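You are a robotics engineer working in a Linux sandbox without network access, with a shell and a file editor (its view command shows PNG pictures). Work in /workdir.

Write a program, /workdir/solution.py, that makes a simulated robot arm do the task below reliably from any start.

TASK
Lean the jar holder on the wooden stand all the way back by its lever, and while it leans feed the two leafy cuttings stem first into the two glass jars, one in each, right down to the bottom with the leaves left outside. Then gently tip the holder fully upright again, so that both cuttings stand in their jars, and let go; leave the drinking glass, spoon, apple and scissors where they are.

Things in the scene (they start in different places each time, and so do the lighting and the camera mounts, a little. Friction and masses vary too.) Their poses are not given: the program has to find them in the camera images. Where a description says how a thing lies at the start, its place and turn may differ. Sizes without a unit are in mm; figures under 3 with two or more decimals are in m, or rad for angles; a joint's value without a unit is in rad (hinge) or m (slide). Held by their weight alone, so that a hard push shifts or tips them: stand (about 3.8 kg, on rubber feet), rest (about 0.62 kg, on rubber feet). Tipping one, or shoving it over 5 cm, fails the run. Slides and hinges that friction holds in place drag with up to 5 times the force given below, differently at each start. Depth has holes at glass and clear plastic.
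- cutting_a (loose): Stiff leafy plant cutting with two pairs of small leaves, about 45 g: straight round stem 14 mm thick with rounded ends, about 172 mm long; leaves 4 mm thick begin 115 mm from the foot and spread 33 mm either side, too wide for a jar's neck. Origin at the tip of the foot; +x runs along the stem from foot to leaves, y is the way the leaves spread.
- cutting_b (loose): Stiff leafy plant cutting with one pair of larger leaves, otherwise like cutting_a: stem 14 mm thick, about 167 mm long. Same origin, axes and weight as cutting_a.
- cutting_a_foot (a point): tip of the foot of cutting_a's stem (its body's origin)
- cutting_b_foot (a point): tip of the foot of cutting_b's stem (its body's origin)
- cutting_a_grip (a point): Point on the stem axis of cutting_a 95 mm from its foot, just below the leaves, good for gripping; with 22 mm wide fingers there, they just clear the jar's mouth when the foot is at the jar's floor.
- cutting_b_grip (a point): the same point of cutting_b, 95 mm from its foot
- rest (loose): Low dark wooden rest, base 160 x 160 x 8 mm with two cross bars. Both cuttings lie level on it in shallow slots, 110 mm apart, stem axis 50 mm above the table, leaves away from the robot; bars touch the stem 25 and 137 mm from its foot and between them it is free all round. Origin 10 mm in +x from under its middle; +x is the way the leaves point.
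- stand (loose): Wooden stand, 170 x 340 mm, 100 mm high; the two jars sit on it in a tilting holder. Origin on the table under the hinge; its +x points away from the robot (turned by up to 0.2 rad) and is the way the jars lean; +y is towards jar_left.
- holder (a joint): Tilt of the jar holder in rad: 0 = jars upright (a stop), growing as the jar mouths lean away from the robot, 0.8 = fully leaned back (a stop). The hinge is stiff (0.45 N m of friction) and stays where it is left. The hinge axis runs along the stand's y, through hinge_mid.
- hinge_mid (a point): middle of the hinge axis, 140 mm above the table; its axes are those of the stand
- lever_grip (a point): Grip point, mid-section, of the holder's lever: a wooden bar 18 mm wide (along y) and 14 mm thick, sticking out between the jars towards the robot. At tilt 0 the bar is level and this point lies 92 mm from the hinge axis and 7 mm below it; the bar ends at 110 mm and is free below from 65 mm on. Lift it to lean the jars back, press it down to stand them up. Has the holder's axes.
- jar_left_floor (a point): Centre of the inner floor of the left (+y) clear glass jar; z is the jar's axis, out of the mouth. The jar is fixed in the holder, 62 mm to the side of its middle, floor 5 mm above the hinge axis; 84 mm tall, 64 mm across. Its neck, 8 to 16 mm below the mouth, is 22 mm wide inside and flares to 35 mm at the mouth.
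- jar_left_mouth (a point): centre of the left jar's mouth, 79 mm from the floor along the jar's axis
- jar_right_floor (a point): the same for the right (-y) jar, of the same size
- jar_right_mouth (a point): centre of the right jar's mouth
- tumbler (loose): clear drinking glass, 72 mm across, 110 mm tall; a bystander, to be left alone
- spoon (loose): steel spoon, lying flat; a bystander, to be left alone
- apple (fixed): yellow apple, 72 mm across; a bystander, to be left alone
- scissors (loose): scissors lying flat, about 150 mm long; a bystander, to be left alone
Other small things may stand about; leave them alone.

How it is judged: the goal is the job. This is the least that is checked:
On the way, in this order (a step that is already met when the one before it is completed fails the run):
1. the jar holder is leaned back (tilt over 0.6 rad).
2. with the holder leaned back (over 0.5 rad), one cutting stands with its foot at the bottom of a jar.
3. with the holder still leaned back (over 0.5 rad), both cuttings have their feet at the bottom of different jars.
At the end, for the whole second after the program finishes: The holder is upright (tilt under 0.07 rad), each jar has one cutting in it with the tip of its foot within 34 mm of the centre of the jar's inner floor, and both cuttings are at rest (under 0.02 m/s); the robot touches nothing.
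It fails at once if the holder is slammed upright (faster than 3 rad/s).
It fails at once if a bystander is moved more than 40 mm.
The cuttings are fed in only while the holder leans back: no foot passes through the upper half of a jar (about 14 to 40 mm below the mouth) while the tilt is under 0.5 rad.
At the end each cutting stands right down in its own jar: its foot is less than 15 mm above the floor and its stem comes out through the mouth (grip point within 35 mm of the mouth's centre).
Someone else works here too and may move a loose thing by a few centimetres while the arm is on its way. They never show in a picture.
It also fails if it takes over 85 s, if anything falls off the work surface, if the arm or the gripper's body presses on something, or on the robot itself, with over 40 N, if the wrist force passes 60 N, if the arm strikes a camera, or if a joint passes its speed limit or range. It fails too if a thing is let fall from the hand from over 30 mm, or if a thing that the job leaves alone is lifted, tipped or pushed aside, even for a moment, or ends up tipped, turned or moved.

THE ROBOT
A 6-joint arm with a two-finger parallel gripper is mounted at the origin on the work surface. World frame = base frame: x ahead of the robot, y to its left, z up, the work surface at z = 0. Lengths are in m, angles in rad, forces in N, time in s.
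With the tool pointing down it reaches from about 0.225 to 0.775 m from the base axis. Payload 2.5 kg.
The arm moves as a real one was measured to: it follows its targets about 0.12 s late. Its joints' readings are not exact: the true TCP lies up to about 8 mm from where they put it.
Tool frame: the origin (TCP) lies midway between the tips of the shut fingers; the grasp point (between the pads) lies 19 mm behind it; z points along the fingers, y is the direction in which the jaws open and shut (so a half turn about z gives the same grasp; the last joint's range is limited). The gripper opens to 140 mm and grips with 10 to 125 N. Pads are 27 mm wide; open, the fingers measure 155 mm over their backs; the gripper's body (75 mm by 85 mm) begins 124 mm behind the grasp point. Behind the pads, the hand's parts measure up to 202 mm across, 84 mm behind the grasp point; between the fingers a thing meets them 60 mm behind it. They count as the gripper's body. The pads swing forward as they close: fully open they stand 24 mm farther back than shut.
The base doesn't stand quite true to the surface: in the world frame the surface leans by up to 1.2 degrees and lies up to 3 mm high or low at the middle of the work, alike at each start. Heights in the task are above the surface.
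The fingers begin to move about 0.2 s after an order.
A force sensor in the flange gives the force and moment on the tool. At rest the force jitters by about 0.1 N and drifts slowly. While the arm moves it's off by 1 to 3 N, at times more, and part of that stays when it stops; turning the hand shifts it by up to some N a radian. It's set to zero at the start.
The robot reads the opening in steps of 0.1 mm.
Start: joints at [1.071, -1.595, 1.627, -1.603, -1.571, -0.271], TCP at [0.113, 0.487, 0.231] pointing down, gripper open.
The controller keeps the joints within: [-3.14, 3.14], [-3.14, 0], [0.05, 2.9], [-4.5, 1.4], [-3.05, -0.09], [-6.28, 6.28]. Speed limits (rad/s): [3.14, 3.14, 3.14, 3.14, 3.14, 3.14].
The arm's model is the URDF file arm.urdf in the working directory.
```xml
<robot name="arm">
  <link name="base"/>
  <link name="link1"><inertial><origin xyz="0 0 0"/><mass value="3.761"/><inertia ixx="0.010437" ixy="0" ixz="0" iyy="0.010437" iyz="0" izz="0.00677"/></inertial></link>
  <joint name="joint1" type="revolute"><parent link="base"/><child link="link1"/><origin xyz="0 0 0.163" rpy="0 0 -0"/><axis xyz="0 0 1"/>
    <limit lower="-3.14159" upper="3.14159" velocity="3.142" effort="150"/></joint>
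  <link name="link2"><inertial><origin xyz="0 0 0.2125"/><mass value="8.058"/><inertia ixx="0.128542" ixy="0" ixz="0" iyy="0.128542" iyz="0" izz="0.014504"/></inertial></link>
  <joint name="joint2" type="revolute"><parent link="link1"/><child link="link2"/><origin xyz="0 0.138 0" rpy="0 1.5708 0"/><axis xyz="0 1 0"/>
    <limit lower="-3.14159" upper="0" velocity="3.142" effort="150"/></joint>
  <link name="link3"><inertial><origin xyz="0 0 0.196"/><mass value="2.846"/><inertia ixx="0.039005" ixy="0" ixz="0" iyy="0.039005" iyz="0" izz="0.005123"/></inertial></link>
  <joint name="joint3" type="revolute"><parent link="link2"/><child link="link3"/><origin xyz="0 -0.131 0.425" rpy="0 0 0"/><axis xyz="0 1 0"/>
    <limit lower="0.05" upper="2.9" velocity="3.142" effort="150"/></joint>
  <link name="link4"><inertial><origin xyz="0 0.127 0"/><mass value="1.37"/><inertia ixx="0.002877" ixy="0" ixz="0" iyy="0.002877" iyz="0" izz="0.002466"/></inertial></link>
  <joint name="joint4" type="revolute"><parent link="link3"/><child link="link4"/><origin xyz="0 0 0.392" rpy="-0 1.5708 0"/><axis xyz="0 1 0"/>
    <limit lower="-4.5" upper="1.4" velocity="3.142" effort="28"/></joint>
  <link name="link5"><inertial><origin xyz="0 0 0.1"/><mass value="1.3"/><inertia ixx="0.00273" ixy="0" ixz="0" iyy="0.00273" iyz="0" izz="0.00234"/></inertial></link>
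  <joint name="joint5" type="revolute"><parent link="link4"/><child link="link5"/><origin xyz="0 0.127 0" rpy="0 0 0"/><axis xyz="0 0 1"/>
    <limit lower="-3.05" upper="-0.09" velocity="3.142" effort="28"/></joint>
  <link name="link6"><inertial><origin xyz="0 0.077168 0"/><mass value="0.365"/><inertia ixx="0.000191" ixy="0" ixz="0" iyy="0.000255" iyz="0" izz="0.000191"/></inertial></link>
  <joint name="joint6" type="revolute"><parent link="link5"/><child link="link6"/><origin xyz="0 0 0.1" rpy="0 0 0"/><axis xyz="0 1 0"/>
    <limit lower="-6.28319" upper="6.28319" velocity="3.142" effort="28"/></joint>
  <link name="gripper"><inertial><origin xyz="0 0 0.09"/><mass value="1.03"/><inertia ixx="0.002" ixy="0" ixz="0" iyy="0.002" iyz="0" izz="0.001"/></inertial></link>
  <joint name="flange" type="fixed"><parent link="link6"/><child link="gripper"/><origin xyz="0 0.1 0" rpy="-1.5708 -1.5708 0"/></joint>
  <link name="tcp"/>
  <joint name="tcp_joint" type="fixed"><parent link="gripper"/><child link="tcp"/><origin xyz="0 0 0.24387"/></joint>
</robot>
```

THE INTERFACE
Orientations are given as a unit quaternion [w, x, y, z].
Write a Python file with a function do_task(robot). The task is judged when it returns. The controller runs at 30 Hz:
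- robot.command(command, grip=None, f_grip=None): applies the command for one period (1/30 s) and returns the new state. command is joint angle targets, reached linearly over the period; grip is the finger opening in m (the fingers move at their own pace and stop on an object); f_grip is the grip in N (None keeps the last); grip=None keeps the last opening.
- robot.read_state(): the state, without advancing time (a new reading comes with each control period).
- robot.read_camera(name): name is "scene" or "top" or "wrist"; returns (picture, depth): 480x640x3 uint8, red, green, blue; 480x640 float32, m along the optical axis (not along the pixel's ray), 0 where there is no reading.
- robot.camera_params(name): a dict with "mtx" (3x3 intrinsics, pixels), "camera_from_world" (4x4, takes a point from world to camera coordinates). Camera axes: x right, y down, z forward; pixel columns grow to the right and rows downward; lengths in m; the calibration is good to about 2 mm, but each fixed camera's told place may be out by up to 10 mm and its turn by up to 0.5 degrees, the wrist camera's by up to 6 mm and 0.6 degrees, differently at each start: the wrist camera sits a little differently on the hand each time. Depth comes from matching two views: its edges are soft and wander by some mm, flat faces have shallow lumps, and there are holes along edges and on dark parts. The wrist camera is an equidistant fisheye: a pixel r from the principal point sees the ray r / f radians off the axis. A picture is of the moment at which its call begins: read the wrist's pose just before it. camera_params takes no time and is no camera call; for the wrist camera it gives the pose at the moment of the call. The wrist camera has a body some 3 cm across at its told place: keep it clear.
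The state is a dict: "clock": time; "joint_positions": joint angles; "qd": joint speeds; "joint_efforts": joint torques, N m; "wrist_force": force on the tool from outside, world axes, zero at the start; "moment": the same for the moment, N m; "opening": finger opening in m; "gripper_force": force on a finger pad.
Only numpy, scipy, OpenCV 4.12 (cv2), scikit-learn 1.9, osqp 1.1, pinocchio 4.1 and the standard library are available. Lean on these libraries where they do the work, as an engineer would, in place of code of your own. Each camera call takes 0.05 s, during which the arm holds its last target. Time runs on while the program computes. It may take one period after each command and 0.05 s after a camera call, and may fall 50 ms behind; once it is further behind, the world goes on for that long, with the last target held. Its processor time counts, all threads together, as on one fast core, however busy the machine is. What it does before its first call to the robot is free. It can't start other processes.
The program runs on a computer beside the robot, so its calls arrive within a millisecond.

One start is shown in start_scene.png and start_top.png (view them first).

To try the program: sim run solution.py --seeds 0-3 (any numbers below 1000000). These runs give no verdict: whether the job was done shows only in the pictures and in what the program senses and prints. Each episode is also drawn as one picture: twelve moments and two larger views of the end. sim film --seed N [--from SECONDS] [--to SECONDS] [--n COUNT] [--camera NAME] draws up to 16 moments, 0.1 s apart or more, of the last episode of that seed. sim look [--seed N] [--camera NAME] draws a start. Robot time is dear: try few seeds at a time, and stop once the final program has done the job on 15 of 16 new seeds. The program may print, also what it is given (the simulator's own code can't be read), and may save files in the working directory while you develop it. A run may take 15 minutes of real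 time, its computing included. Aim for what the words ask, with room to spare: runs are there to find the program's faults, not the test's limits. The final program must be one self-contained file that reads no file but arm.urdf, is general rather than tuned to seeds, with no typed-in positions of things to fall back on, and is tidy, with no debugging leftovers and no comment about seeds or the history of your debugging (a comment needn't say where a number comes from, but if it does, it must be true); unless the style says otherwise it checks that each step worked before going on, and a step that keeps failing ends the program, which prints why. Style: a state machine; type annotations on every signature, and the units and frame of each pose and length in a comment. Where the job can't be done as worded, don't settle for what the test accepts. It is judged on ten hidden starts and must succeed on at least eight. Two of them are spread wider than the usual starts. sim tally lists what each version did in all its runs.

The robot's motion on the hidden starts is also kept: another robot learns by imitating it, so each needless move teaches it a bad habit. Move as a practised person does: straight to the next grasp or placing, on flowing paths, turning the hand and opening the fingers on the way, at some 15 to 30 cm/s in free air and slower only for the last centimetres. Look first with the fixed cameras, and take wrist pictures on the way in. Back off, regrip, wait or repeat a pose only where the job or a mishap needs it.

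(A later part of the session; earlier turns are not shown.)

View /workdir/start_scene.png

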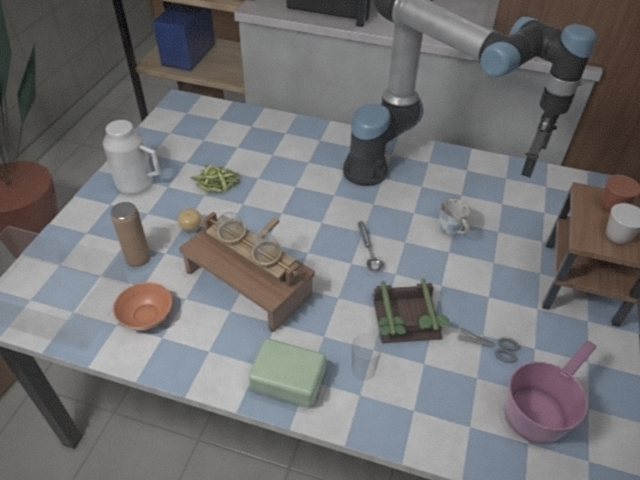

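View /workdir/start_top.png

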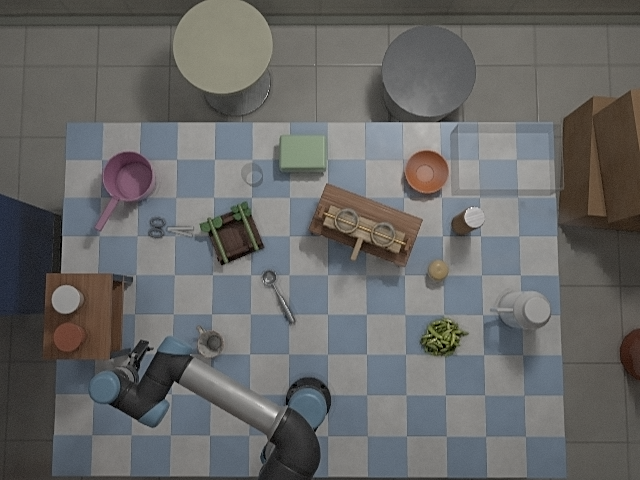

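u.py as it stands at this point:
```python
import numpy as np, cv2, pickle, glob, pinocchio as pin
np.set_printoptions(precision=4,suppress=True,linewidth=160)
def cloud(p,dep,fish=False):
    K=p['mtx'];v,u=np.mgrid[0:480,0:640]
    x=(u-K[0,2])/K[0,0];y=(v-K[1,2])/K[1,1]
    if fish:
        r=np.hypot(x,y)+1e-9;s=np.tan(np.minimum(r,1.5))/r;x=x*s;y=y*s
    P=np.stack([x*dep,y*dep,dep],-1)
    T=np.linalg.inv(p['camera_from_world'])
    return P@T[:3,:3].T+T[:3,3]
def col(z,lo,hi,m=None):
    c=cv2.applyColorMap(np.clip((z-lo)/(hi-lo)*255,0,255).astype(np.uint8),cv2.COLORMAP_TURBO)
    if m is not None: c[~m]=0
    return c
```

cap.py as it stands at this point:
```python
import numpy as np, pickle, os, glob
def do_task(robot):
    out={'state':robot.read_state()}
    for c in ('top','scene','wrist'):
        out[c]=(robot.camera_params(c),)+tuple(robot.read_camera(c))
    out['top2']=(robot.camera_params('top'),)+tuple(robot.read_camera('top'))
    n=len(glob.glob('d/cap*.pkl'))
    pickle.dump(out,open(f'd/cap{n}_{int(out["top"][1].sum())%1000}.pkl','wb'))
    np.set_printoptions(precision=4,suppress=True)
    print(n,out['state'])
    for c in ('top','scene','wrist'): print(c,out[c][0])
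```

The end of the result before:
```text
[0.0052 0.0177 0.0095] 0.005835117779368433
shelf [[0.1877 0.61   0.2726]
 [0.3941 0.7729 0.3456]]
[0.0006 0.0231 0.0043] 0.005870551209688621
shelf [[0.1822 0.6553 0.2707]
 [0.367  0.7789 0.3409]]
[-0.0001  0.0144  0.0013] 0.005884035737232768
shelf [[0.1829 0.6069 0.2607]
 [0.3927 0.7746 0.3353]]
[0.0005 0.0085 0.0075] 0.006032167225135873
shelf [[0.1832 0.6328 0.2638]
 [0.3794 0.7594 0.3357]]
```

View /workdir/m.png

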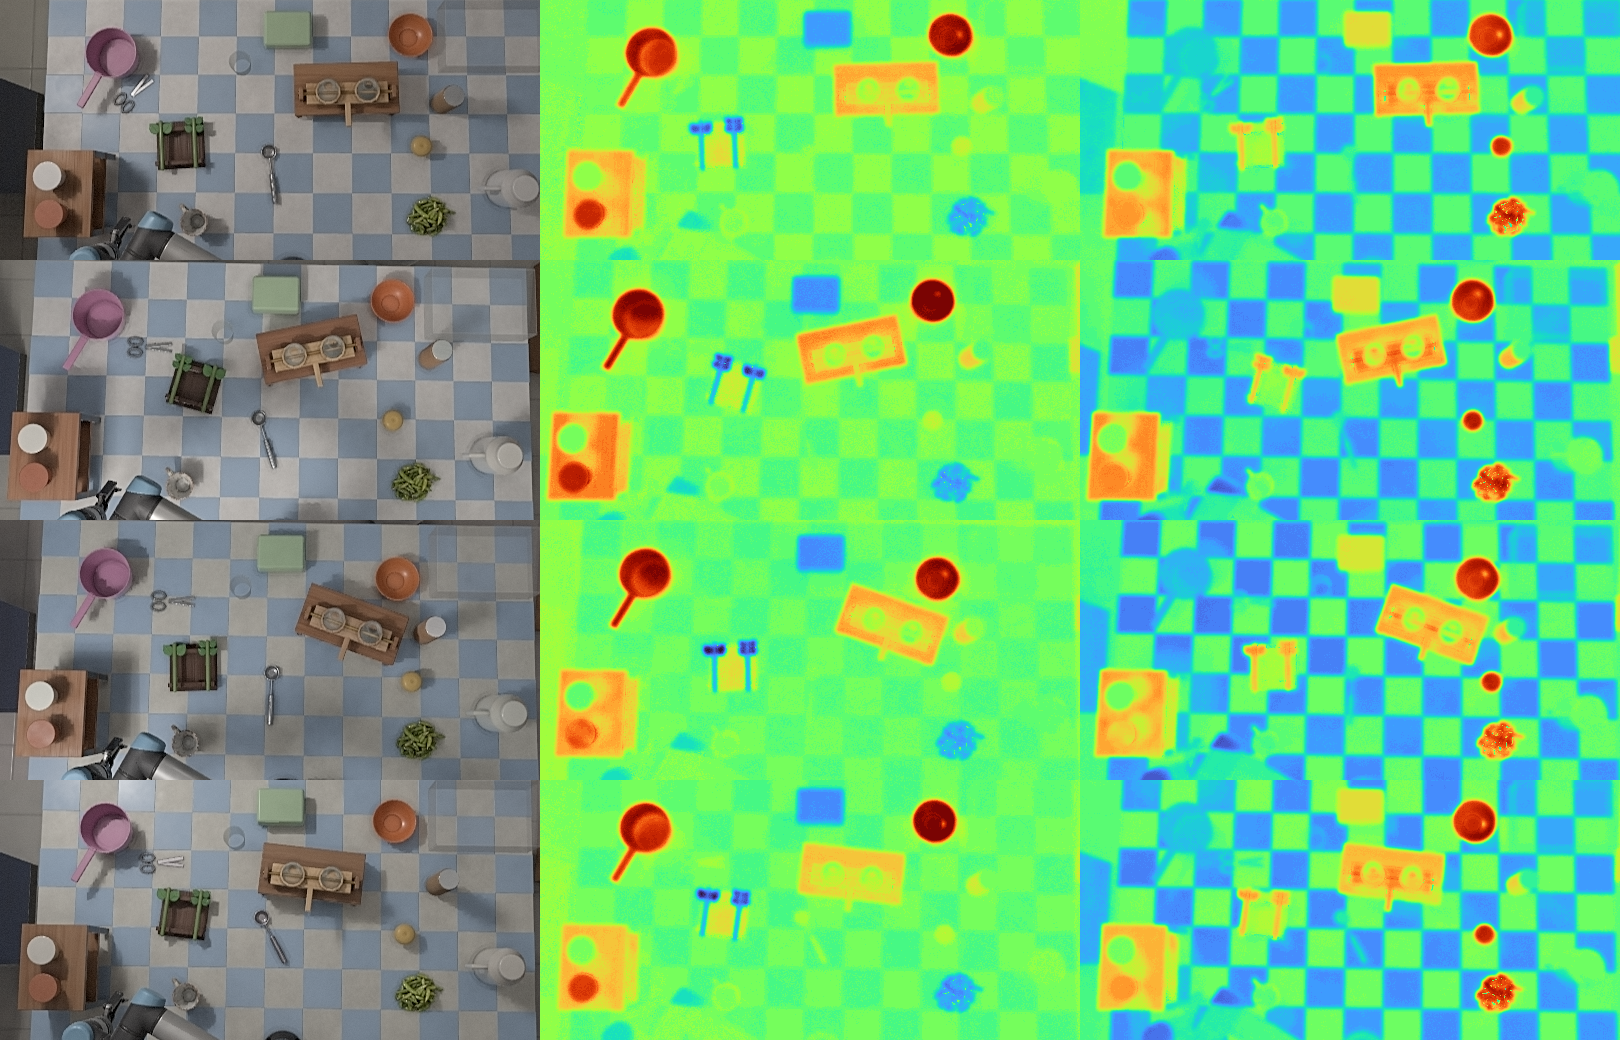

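```bash
cd /workdir; cat > base.py <<'E'
import numpy as np, cv2, pinocchio as pin
from scipy.spatial.transform import Rotation as Rot
model=pin.buildModelFromUrdf('arm.urdf');data=model.createData();TCP=model.getFrameId('tcp')
def fk(q):
    pin.framesForwardKinematics(model,data,np.asarray(q));return data.oMf[TCP].homogeneous.copy()
def ik(T,q):
    q=q.copy()
    for _ in range(20):
        e=pin.log6(pin.SE3(np.linalg.inv(fk(q))@T)).vector
        if np.linalg.norm(e)<1e-6:break
        J=pin.computeFrameJacobian(model,data,q,TCP);q+=np.linalg.solve(J.T@J+1e-6*np.eye(6),J.T@e)
    return q
def pose(p,R):
    T=np.eye(4);T[:3,:3]=R;T[:3,3]=p;return T
def Rz(a):return Rot.from_euler('z',a).as_matrix()
def Ry(a):return Rot.from_euler('y',a).as_matrix()
def hand(p,yaw,pitch,back=0):
    R=Rz(yaw)@Ry(-pitch)@np.diag([-1.,1,-1]);return pose(np.array(p)+R[:,2]*(0.019-back),R)
def cloud(p,dep):
    K=p['mtx'];v,u=np.mgrid[0:480,0:640]
    P=np.stack([(u-K[0,2])/K[0,0]*dep,(v-K[1,2])/K[1,1]*dep,dep],-1);T=np.linalg.inv(p['camera_from_world'])
    return P@T[:3,:3].T+T[:3,3]
def ortho(p,img,z):
    xs=np.arange(0.2,0.85,0.004);ys=np.arange(-0.55,0.6,0.004)
    X,Y=np.meshgrid(xs,ys);T=p['camera_from_world'];P=np.stack([X,Y,z+0*X],-1)@T[:3,:3].T+T[:3,3];uv=P@p['mtx'].T;uv=(uv[...,:2]/uv[...,2:]).astype(np.float32)
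    return cv2.remap(img,uv,None,cv2.INTER_LINEAR)
def match(img,fn,n):
    best=(-9,)
    g=np.arange(-n,n+1)*0.004;X,Y=np.meshgrid(g,g)
    for a in np.arange(-0.9,0.9,0.04):
        t=fn(X*np.cos(a)+Y*np.sin(a),-X*np.sin(a)+Y*np.cos(a)).astype(np.float32)
        r=cv2.matchTemplate(img,t,cv2.TM_CCORR)/t[t>0].sum();_,s,_,l=cv2.minMaxLoc(r)
        if s>best[0]:best=(s,0.2+(l[0]+n)*0.004,-0.55+(l[1]+n)*0.004,a)
    return best
def coarse(p,im,dep):
    P=cloud(p,dep);lab=cv2.cvtColor(im,cv2.COLOR_RGB2LAB).astype(np.float32)
    hi=((P[...,2]>0.06)&(P[...,2]<0.2)|(dep==0)).astype(np.float32)
    st=match(ortho(p,hi,0.1),lambda x,y:2.0*((abs(x-0.025)<0.085)&(abs(y)<0.17))-1.0*((abs(x-0.025)<0.105)&(abs(y)<0.19)),56)
    g=np.clip((np.median(lab[...,1])-lab[...,1])/12,0,1)
    re=match(ortho(p,g,0.05),lambda x,y:1.0*((abs(x)<0.085)&(abs(abs(y)-0.055)<0.007))-0.5*((x>-0.085)&(x<0.025)&(abs(y)<0.035)),30)
    return st,re
E
cat > ex1.py <<'E'
exec(open('base.py').read())
import pickle
def do_task(robot):
    log=[]
    st,re=coarse(robot.camera_params('top'),*robot.read_camera('top'));print(st,re)
    S={'q':robot.read_state()['joint_positions'].copy()}
    def snap(tag):
        s=robot.read_state();p=robot.camera_params('wrist');log.append((tag,s,p)+tuple(robot.read_camera('wrist')))
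    def go(T,dur,grip=None,tag='',mid=()):
        T0=fk(S['q']);w=Rot.from_matrix(T[:3,:3]@T0[:3,:3].T).as_rotvec();n=int(dur*30)
        for i in range(1,n+1):
            s=i/n;s=s*s*(3-2*s)
            S['q']=ik(pose(T0[:3,3]+(T[:3,3]-T0[:3,3])*s,Rot.from_rotvec(w*s).as_matrix()@T0[:3,:3]),S['q']);robot.command(S['q'],grip)
            if i in [int(m*n) for m in mid]:snap(tag+'_mv')
        for i in range(12):robot.command(S['q'],grip)
        snap(tag);print(tag,S['q'].round(2))
    snap('start')
    W=lambda o,p:np.array([o[1],o[2],0])+Rz(o[3])@np.array(p)
    go(hand(W(re,[0.01,0,0.25]),re[3],0),2,0.05,'rest_hi')
    go(hand(W(re,[0.01,-0.055,0.12]),re[3],0),1,0.05,'rest_lo',(0.5,))
    go(hand(W(re,[0.01,-0.055,0.30]),re[3],0),1,0.05,'rest_up')
    go(hand(W(st,[-0.092,0,0.133]),st[3],0.4,0.16),2,0.05,'st_hi',(0.5,0.7))
    go(hand(W(st,[-0.092,0,0.133]),st[3],0.4,0.06),1,0.05,'st_lo',(0.5,))
    go(hand(W(st,[-0.05,0,0.33]),st[3],0.0),1.3,0.05,'st_top')
    go(hand(W(st,[0.1,0,0.33]),st[3],0.0),1,0.014,'st_top2')
    go(hand(W(st,[0.2,0.062,0.33]),st[3],0.3),1,0.014,'st_top3')
    pickle.dump(log,open('d/ex1_%d.pkl'%round(st[2]*-1000),'wb'))
E
python3 -c "
from u import *
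from base import *
for f in sorted(glob.glob('d/cap*.pkl')):
    print(np.array(coarse(*pickle.load(open(f,'rb'))['top'])).ravel())
"; sim run ex1.py --seeds 1; ls d
```

```text
[ 0.9462  0.604  -0.17    0.02    0.5723  0.452   0.386   0.06  ]
[ 0.9206  0.604  -0.09    0.22    0.6215  0.516   0.306  -0.22  ]
[ 0.9354  0.556  -0.21   -0.34    0.6482  0.444   0.31    0.02  ]
[ 0.9469  0.568  -0.098  -0.1     0.6255  0.46    0.334  -0.1   ]
seed 1: ran (15.75 s, 0.25 s of it while the program computed)
  peaks (forces smoothed over 0.04 s; joint_speed as a share of its limit): {'wrist_N': 2.35, 'joint_speed': 0.56}
  printed:
    (0.9200081825256348, 0.6040000000000001, -0.09000000000000002, np.float64(0.22000000000000097)) (0.621494472026825, 0.516, 0.30599999999999994, np.float64(-0.21999999999999942))
    rest_hi [ 0.3  -1.33  1.34 -1.57 -1.57 -2.62]
    rest_lo [ 0.22 -1.36  1.71 -1.92 -1.57 -2.71]
    rest_up [ 0.22 -1.42  1.31 -1.46 -1.57 -2.71]
    st_hi [-0.81 -1.94  1.94 -1.79 -1.23 -4.13]
    st_lo [-0.72 -1.81  2.1  -2.11 -1.25 -4.04]
    st_top [-0.42 -1.42  1.24 -1.39 -1.57 -3.78]
    st_top2 [-0.29 -1.02  0.68 -1.23 -1.57 -3.65]
    st_top3 [-0.2  -1.09  0.9  -1.66 -1.45 -3.55]
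seed 1 drawn, picture: /workdir/pics/film_5_1.png
1 run
cap0_791.pkl
cap1_875.pkl
cap2_182.pkl
cap3_724.pkl
ex1_90.pkl
```

```bash
cd /workdir; python3 -c "
from u import *
L=pickle.load(open('d/ex1_90.pkl','rb'));print([l[0] for l in L])
L=[L[i] for i in (1,2,3,5,6,7,9,10,11,12)]
t=[np.hstack([l[3][...,::-1],col(cloud(l[2],l[4],True)[...,2],0,0.25,l[4]>0)]) for l in L]
cv2.imwrite('m.png',np.vstack([np.hstack([l[3][...,::-1] for l in L[i:i+3]]) for i in (0,3,7)]))
cv2.imwrite('m2.png',cv2.resize(np.vstack([t[2],t[6],t[7]]),None,fx=1.3,fy=1.3))
"
```

View /workdir/m.png

View /workdir/m2.png

View /workdir/pics/film_5_1.png

```text
['start', 'rest_hi', 'rest_lo_mv', 'rest_lo', 'rest_up', 'st_hi_mv', 'st_hi_mv', 'st_hi', 'st_lo_mv', 'st_lo', 'st_top', 'st_top2', 'st_top3']
```

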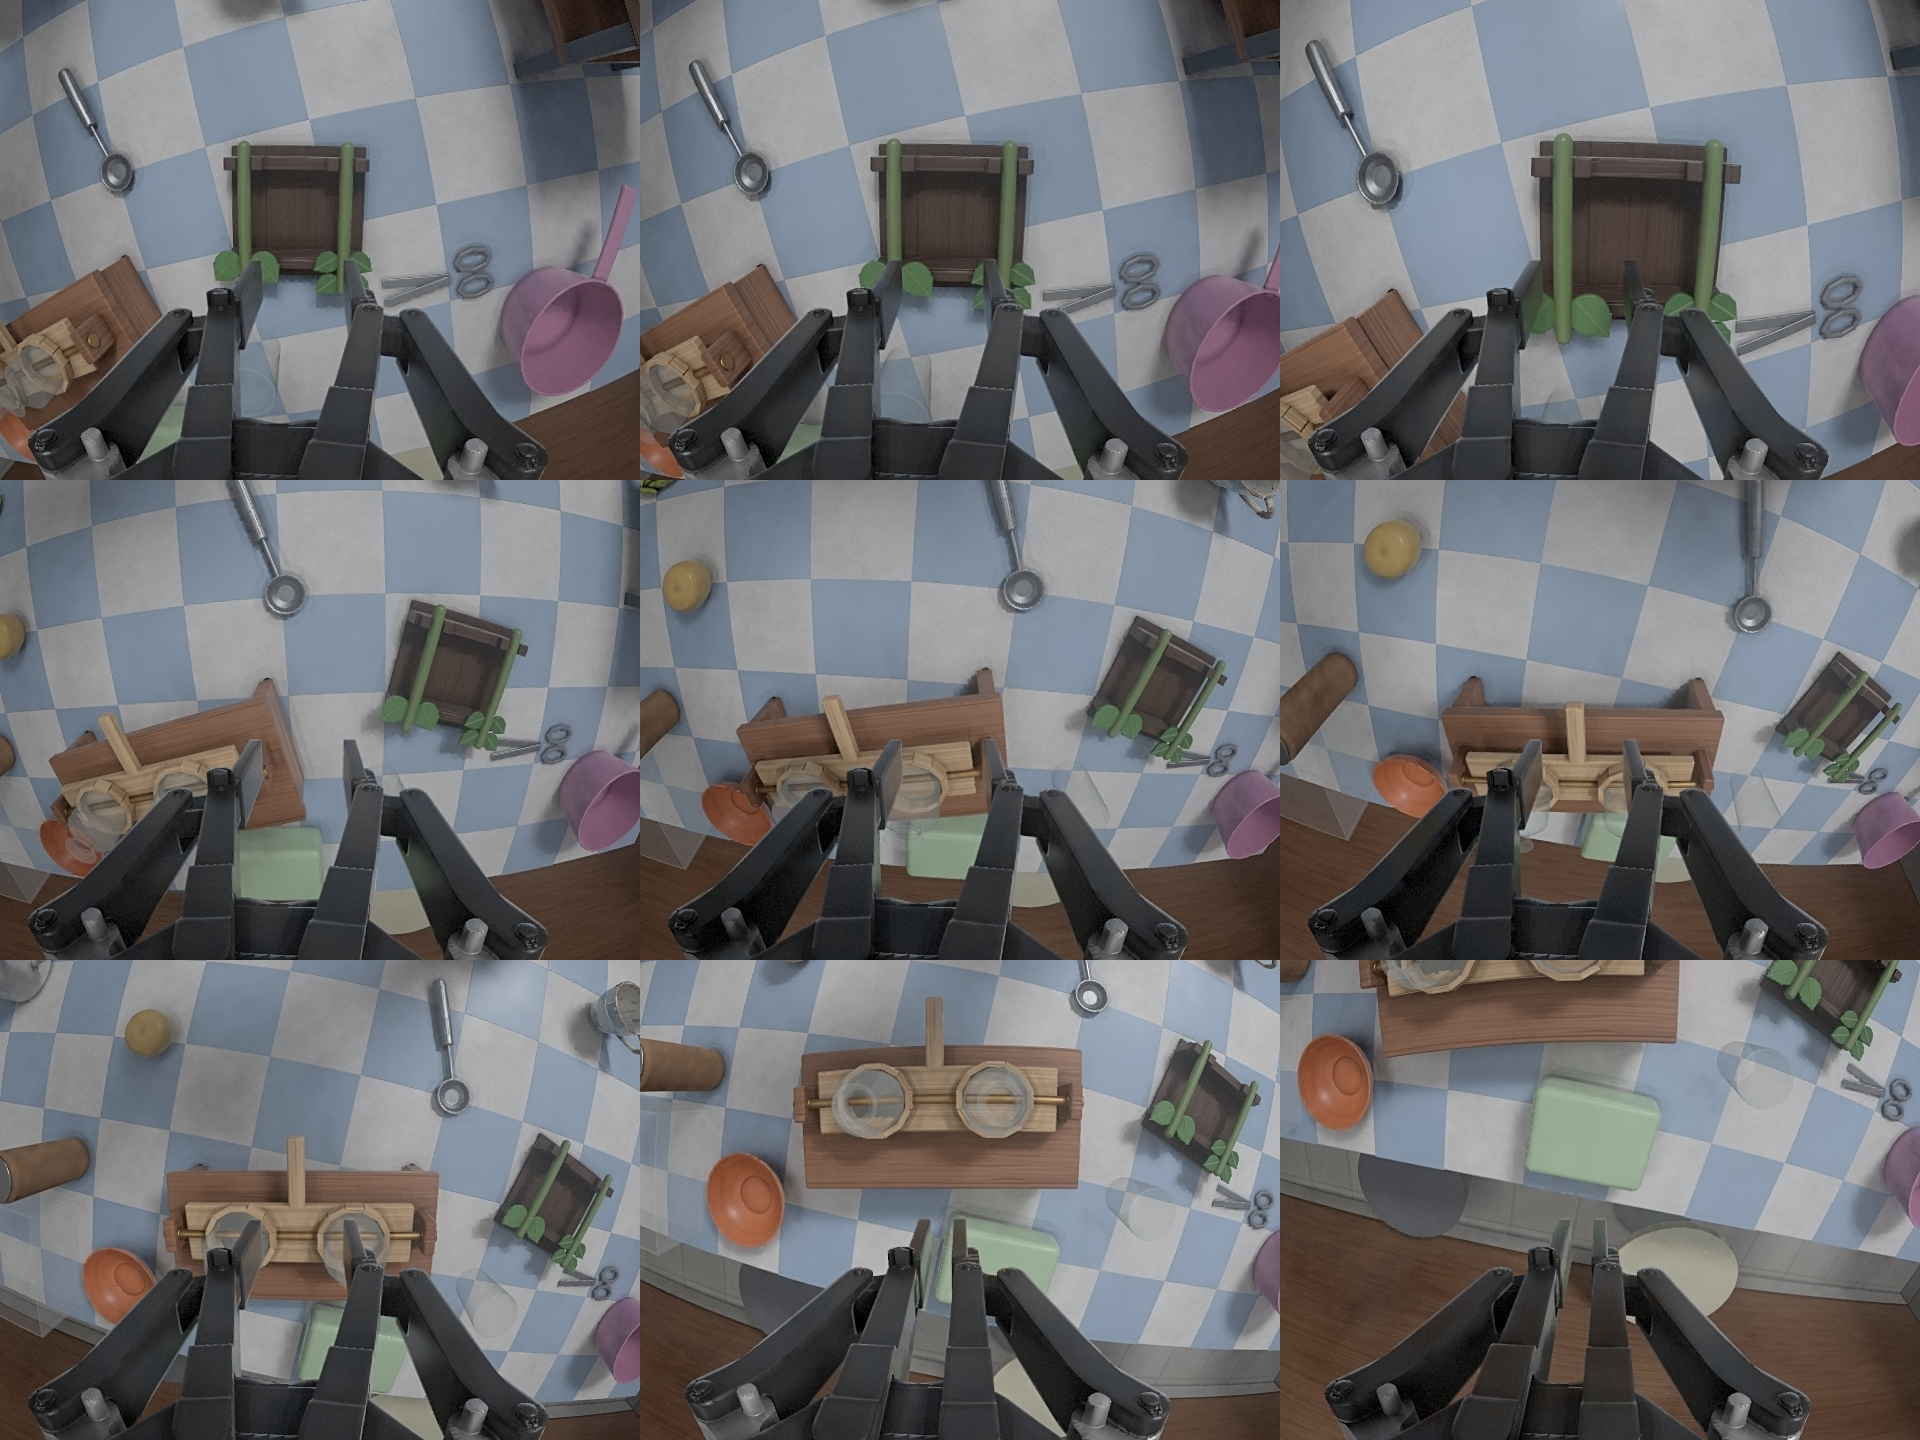

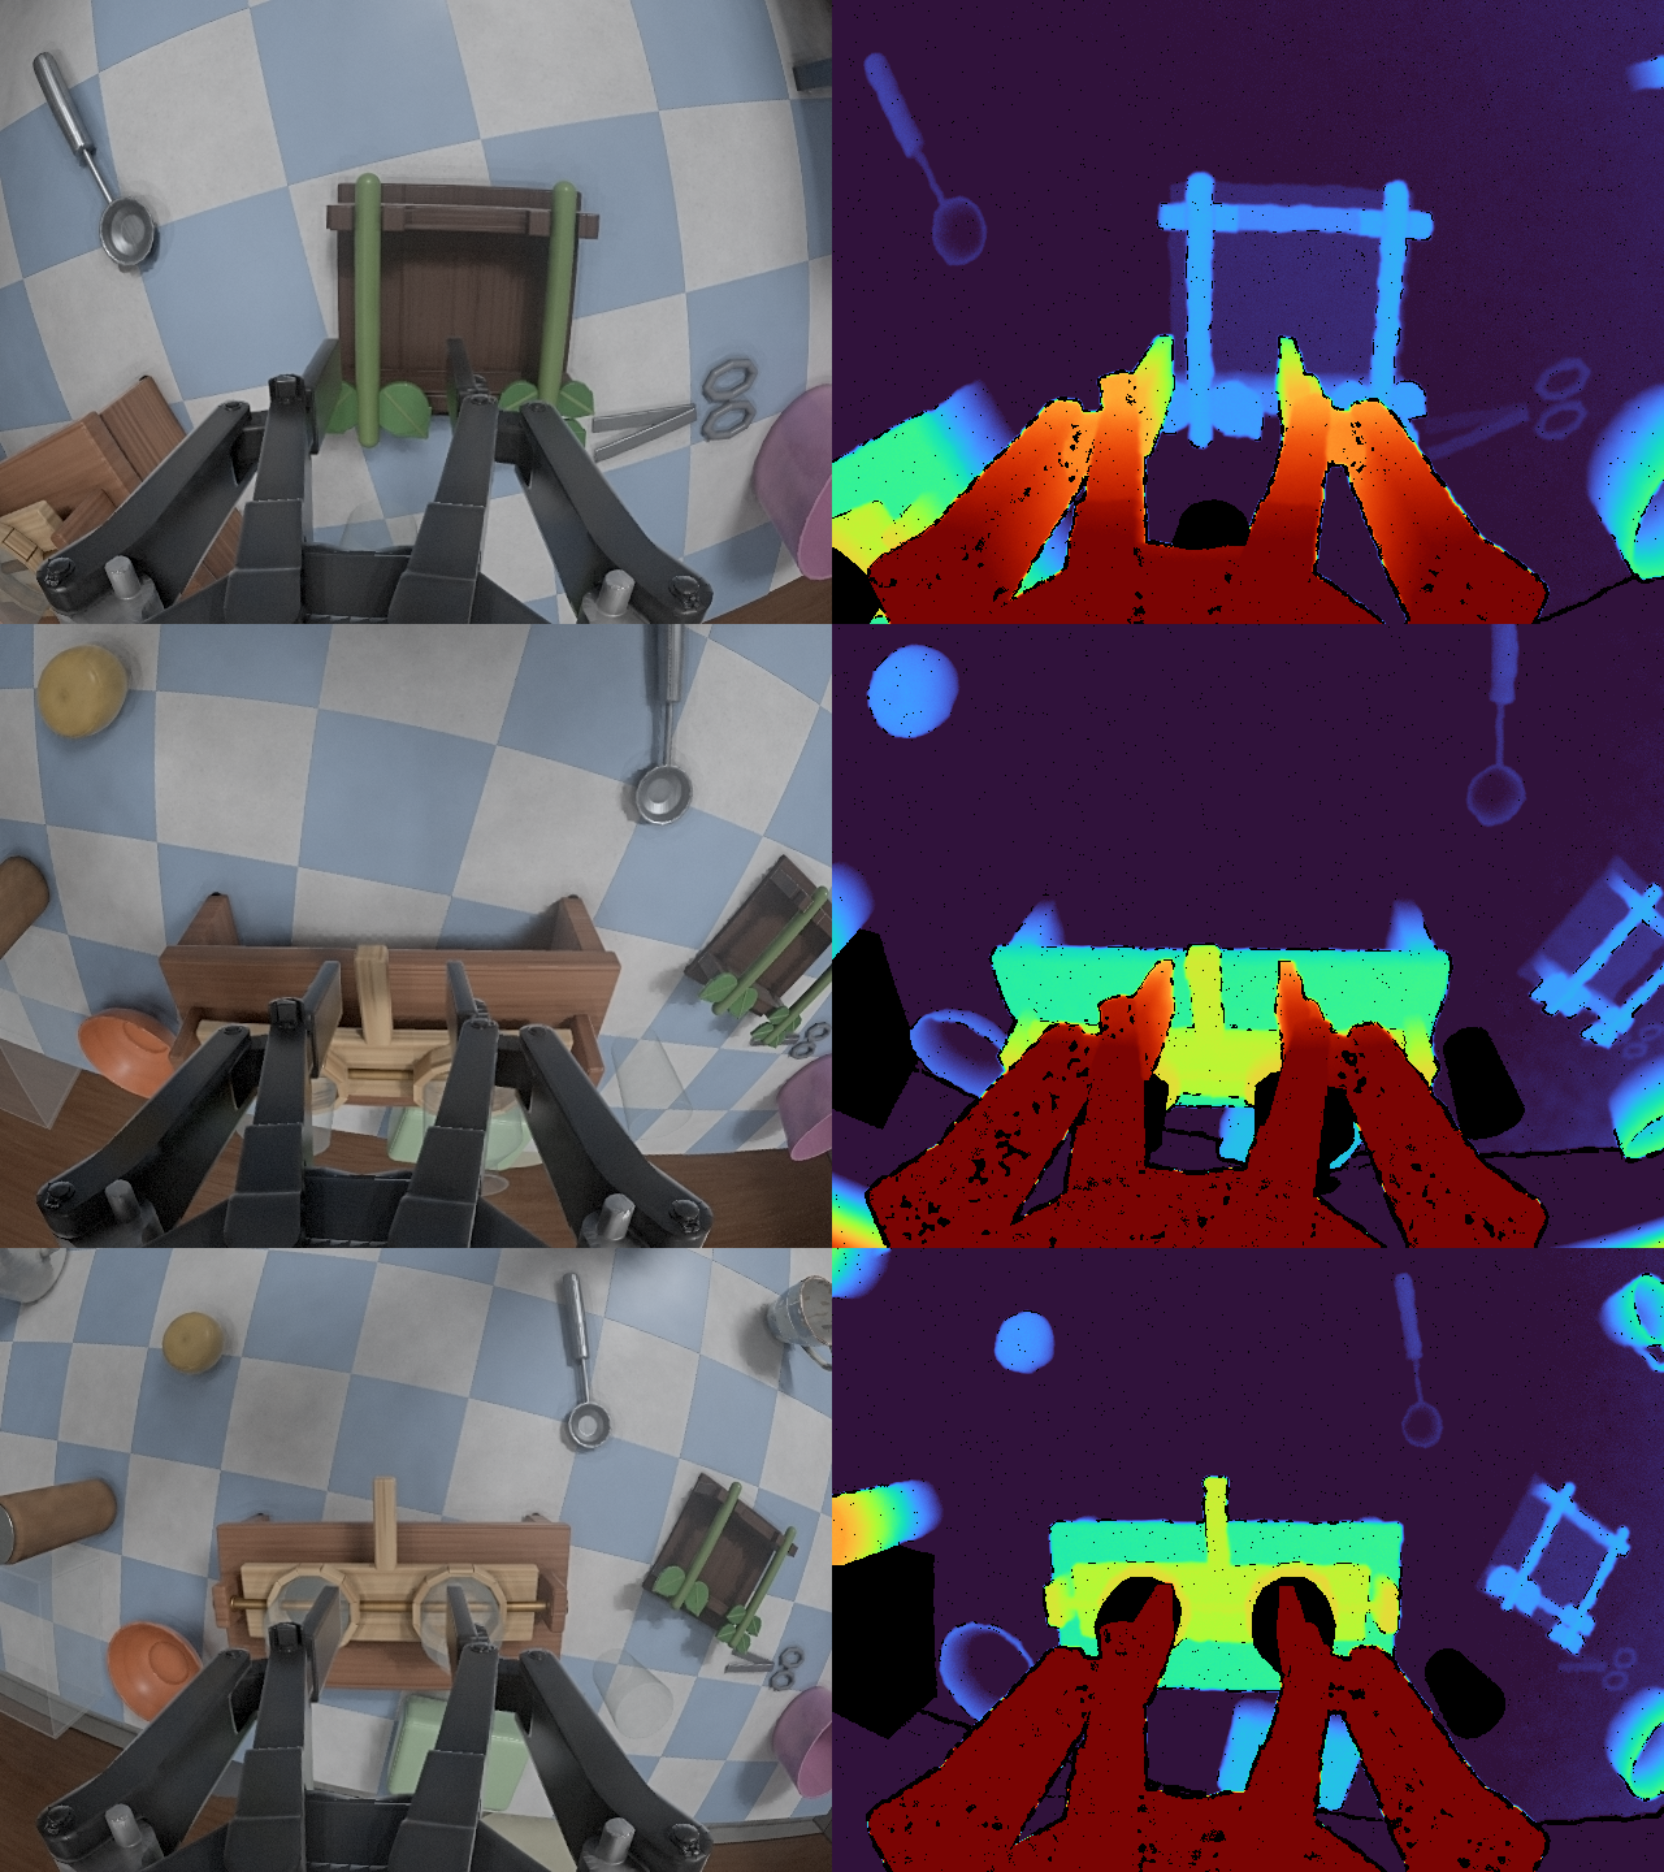

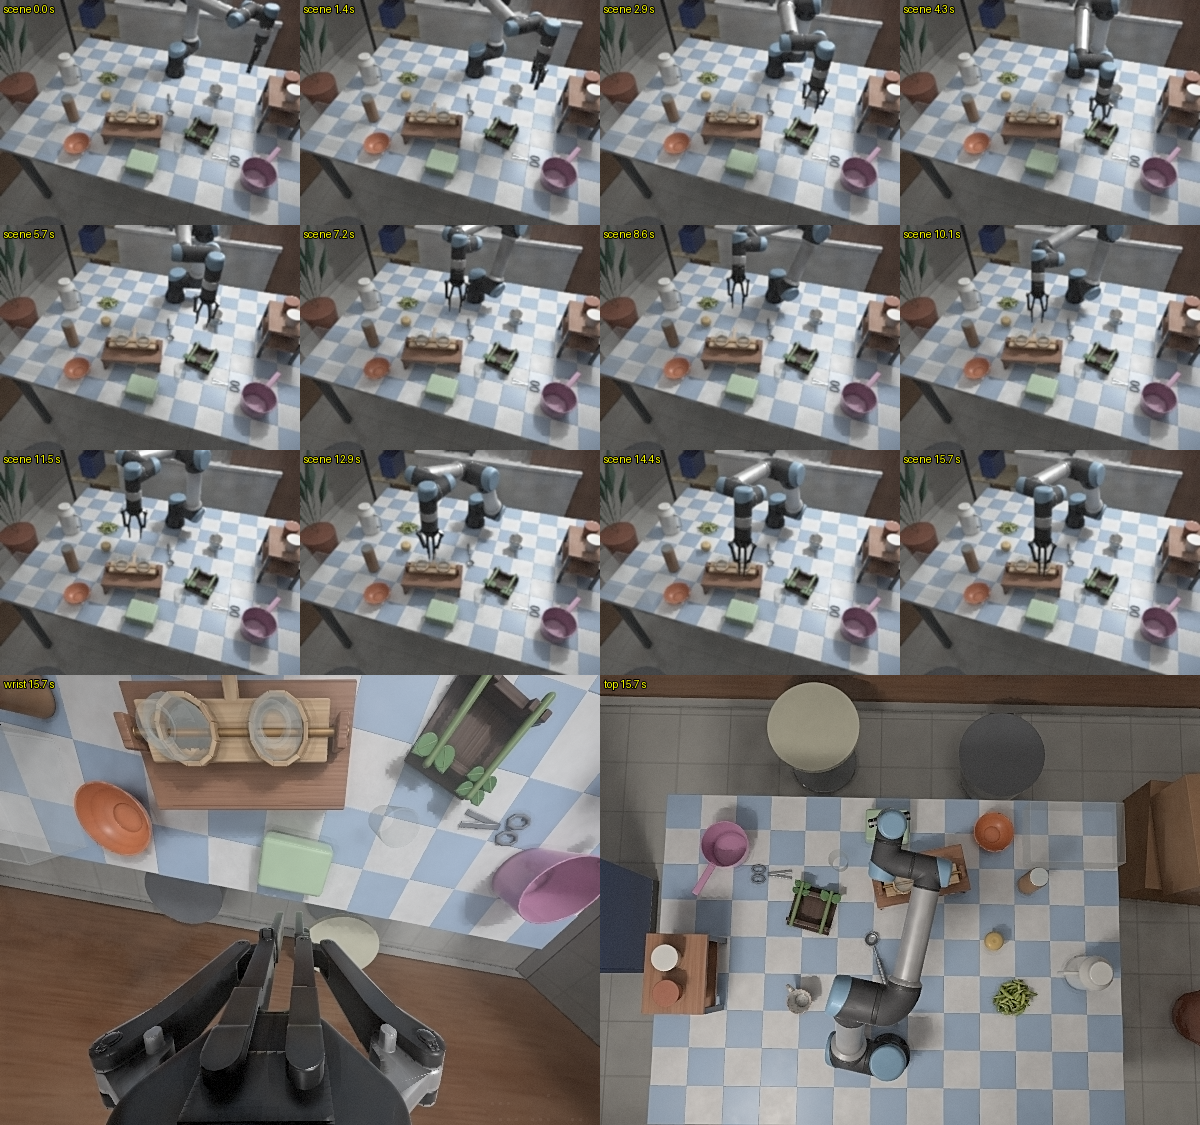

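```bash
cd /workdir; cat > meas.py <<'E'
from u import *
from base import fk,pose,Rz
from scipy.optimize import least_squares
L=pickle.load(open('d/ex1_90.pkl','rb'))
def proj(p,P):
    T=p['camera_from_world'];K=p['mtx'];C=P@T[:3,:3].T+T[:3,3];r=np.hypot(C[...,0],C[...,1])+1e-9
    return C[...,:2]*(np.arctan2(r,C[...,2])/r*K[0,0])[...,None]+K[:2,2]
outs=[]
for i in (11,10,7,9):
    tag,s,p,im,dep=L[i];P=cloud(p,dep,True);T=pose([0.604,-0.09,0],Rz(0.22));Q=(P-T[:3,3])@T[:3,:3]
    m=(dep>0)&(abs(Q[...,2]-0.1)<0.012)&(abs(Q[...,0]-0.025)<0.1)&(abs(Q[...,1])<0.18)
    def fit(m,t):
        for it in range(5):
            A=np.c_[Q[m][:,:2],np.ones(m.sum())];c=np.linalg.lstsq(A,Q[m][:,2],rcond=None)[0];H=Q[...,2]-Q[...,:2]@c[:2]-c[2];m=m&(abs(H)<t*(5-it))
        return c,H,m
    c,H,m=fit(m,0.002);print(tag,c,H[m].std())
    c2,H2,m2=fit((dep>0)&(abs(Q[...,2])<0.025),0.002);print('  table',c2,H2[m2].std())
    box=(dep>0)&(abs(Q[...,0])<0.15)&(abs(Q[...,1])<0.18)
    h,e=np.histogram(H[box]+0.1,np.arange(0.125,0.17,0.001));print(dict(zip((e*1000).round().astype(int).tolist(),h.tolist())))
    if i==11:
      for z in (0,0.04):
        X,Y=np.meshgrid(np.arange(-0.14,0.14,0.0004),np.arange(-0.2,0.2,0.0004),indexing='ij');W=np.stack([X,Y,X*c[0]+Y*c[1]+c[2]+z],-1)@T[:3,:3].T+T[:3,3]
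        outs.append(cv2.remap(im,proj(p,W).astype(np.float32),None,cv2.INTER_CUBIC)[...,::-1])
cv2.imwrite('m.png',np.vstack(outs))
# fingers
outs=[]
for f in sorted(glob.glob('d/cap*.pkl')):
    d=pickle.load(open(f,'rb'));p,im,dep=d['wrist'];T=fk(d['state']['joint_positions']);Q=(cloud(p,dep,True)-T[:3,3])@T[:3,:3]
    for sg in (-1,1):
        m=(dep>0)&(abs(Q[...,2]+0.055)<0.02)&(abs(Q[...,1]-sg*0.07)<0.012)&(abs(Q[...,0])<0.009)
        print(f,sg,m.sum(),np.median(Q[m],0))
    outs.append(cv2.resize(im[250:370,100:520,::-1],None,fx=3.5,fy=3.5,interpolation=cv2.INTER_CUBIC))
cv2.imwrite('m2.png',np.vstack(outs))
E
python3 meas.py
```

View /workdir/m.png

View /workdir/m2.png

```text
st_top2 [0.0005 0.0184 0.0934] 0.0008286042706268809
  table [ 0.0007  0.0187 -0.0067] 0.0009017988402287225
{125: 57, 126: 51, 127: 50, 128: 55, 129: 71, 130: 54, 131: 84, 132: 58, 133: 73, 134: 83, 135: 122, 136: 298, 137: 650, 138: 911, 139: 873, 140: 924, 141: 1131, 142: 1000, 143: 809, 144: 657, 145: 455, 146: 303, 147: 240, 148: 199, 149: 152, 150: 143, 151: 175, 152: 207, 153: 324, 154: 399, 155: 359, 156: 227, 157: 185, 158: 143, 159: 78, 160: 5, 161: 0, 162: 0, 163: 0, 164: 0, 165: 0, 166: 0, 167: 0, 168: 0, 169: 0}
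st_top [0.002  0.0195 0.0931] 0.0008371527631828069
  table [ 0.001   0.0198 -0.0072] 0.0008980732783921724
{125: 49, 126: 59, 127: 55, 128: 54, 129: 39, 130: 57, 131: 72, 132: 79, 133: 89, 134: 69, 135: 115, 136: 172, 137: 436, 138: 670, 139: 579, 140: 845, 141: 1113, 142: 970, 143: 641, 144: 458, 145: 357, 146: 279, 147: 262, 148: 182, 149: 130, 150: 109, 151: 123, 152: 156, 153: 230, 154: 323, 155: 370, 156: 278, 157: 278, 158: 240, 159: 147, 160: 24, 161: 1, 162: 3, 163: 1, 164: 0, 165: 7, 166: 2, 167: 0, 168: 2, 169: 2}
st_hi [0.0106 0.0204 0.0944] 0.0008154342921559269
  table [ 0.0034  0.0209 -0.0058] 0.0008900763776248238
{125: 48, 126: 59, 127: 70, 128: 69, 129: 57, 130: 48, 131: 81, 132: 83, 133: 104, 134: 117, 135: 145, 136: 156, 137: 266, 138: 299, 139: 332, 140: 619, 141: 909, 142: 791, 143: 509, 144: 377, 145: 308, 146: 247, 147: 233, 148: 195, 149: 124, 150: 89, 151: 81, 152: 86, 153: 121, 154: 149, 155: 101, 156: 79, 157: 75, 158: 61, 159: 32, 160: 14, 161: 10, 162: 10, 163: 7, 164: 9, 165: 7, 166: 7, 167: 6, 168: 6, 169: 5}
st_lo [0.0156 0.0201 0.0946] 0.0007464833742700242
  table [ 0.0026  0.0206 -0.0058] 0.0008182684649511651
{125: 57, 126: 45, 127: 42, 128: 57, 129: 48, 130: 75, 131: 83, 132: 95, 133: 100, 134: 145, 135: 157, 136: 241, 137: 290, 138: 245, 139: 258, 140: 500, 141: 738, 142: 663, 143: 427, 144: 409, 145: 294, 146: 297, 147: 301, 148: 284, 149: 256, 150: 130, 151: 91, 152: 94, 153: 102, 154: 172, 155: 142, 156: 115, 157: 119, 158: 90, 159: 20, 160: 14, 161: 6, 162: 11, 163: 8, 164: 7, 165: 14, 166: 8, 167: 7, 168: 8, 169: 12}
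d/cap0_791.pkl -1 1245 [ 0.0024 -0.0683 -0.0572]
d/cap0_791.pkl 1 1163 [ 0.0032  0.0716 -0.0579]
d/cap1_875.pkl -1 1096 [ 0.0002 -0.0737 -0.057 ]
d/cap1_875.pkl 1 917 [ 0.0004  0.0667 -0.057 ]
d/cap2_182.pkl -1 1168 [ 0.0016 -0.0681 -0.0575]
d/cap2_182.pkl 1 1021 [ 0.0004  0.0723 -0.0568]
d/cap3_724.pkl -1 1070 [ 0.0002 -0.0695 -0.0575]
d/cap3_724.pkl 1 899 [ 0.0005  0.0707 -0.0573]
```

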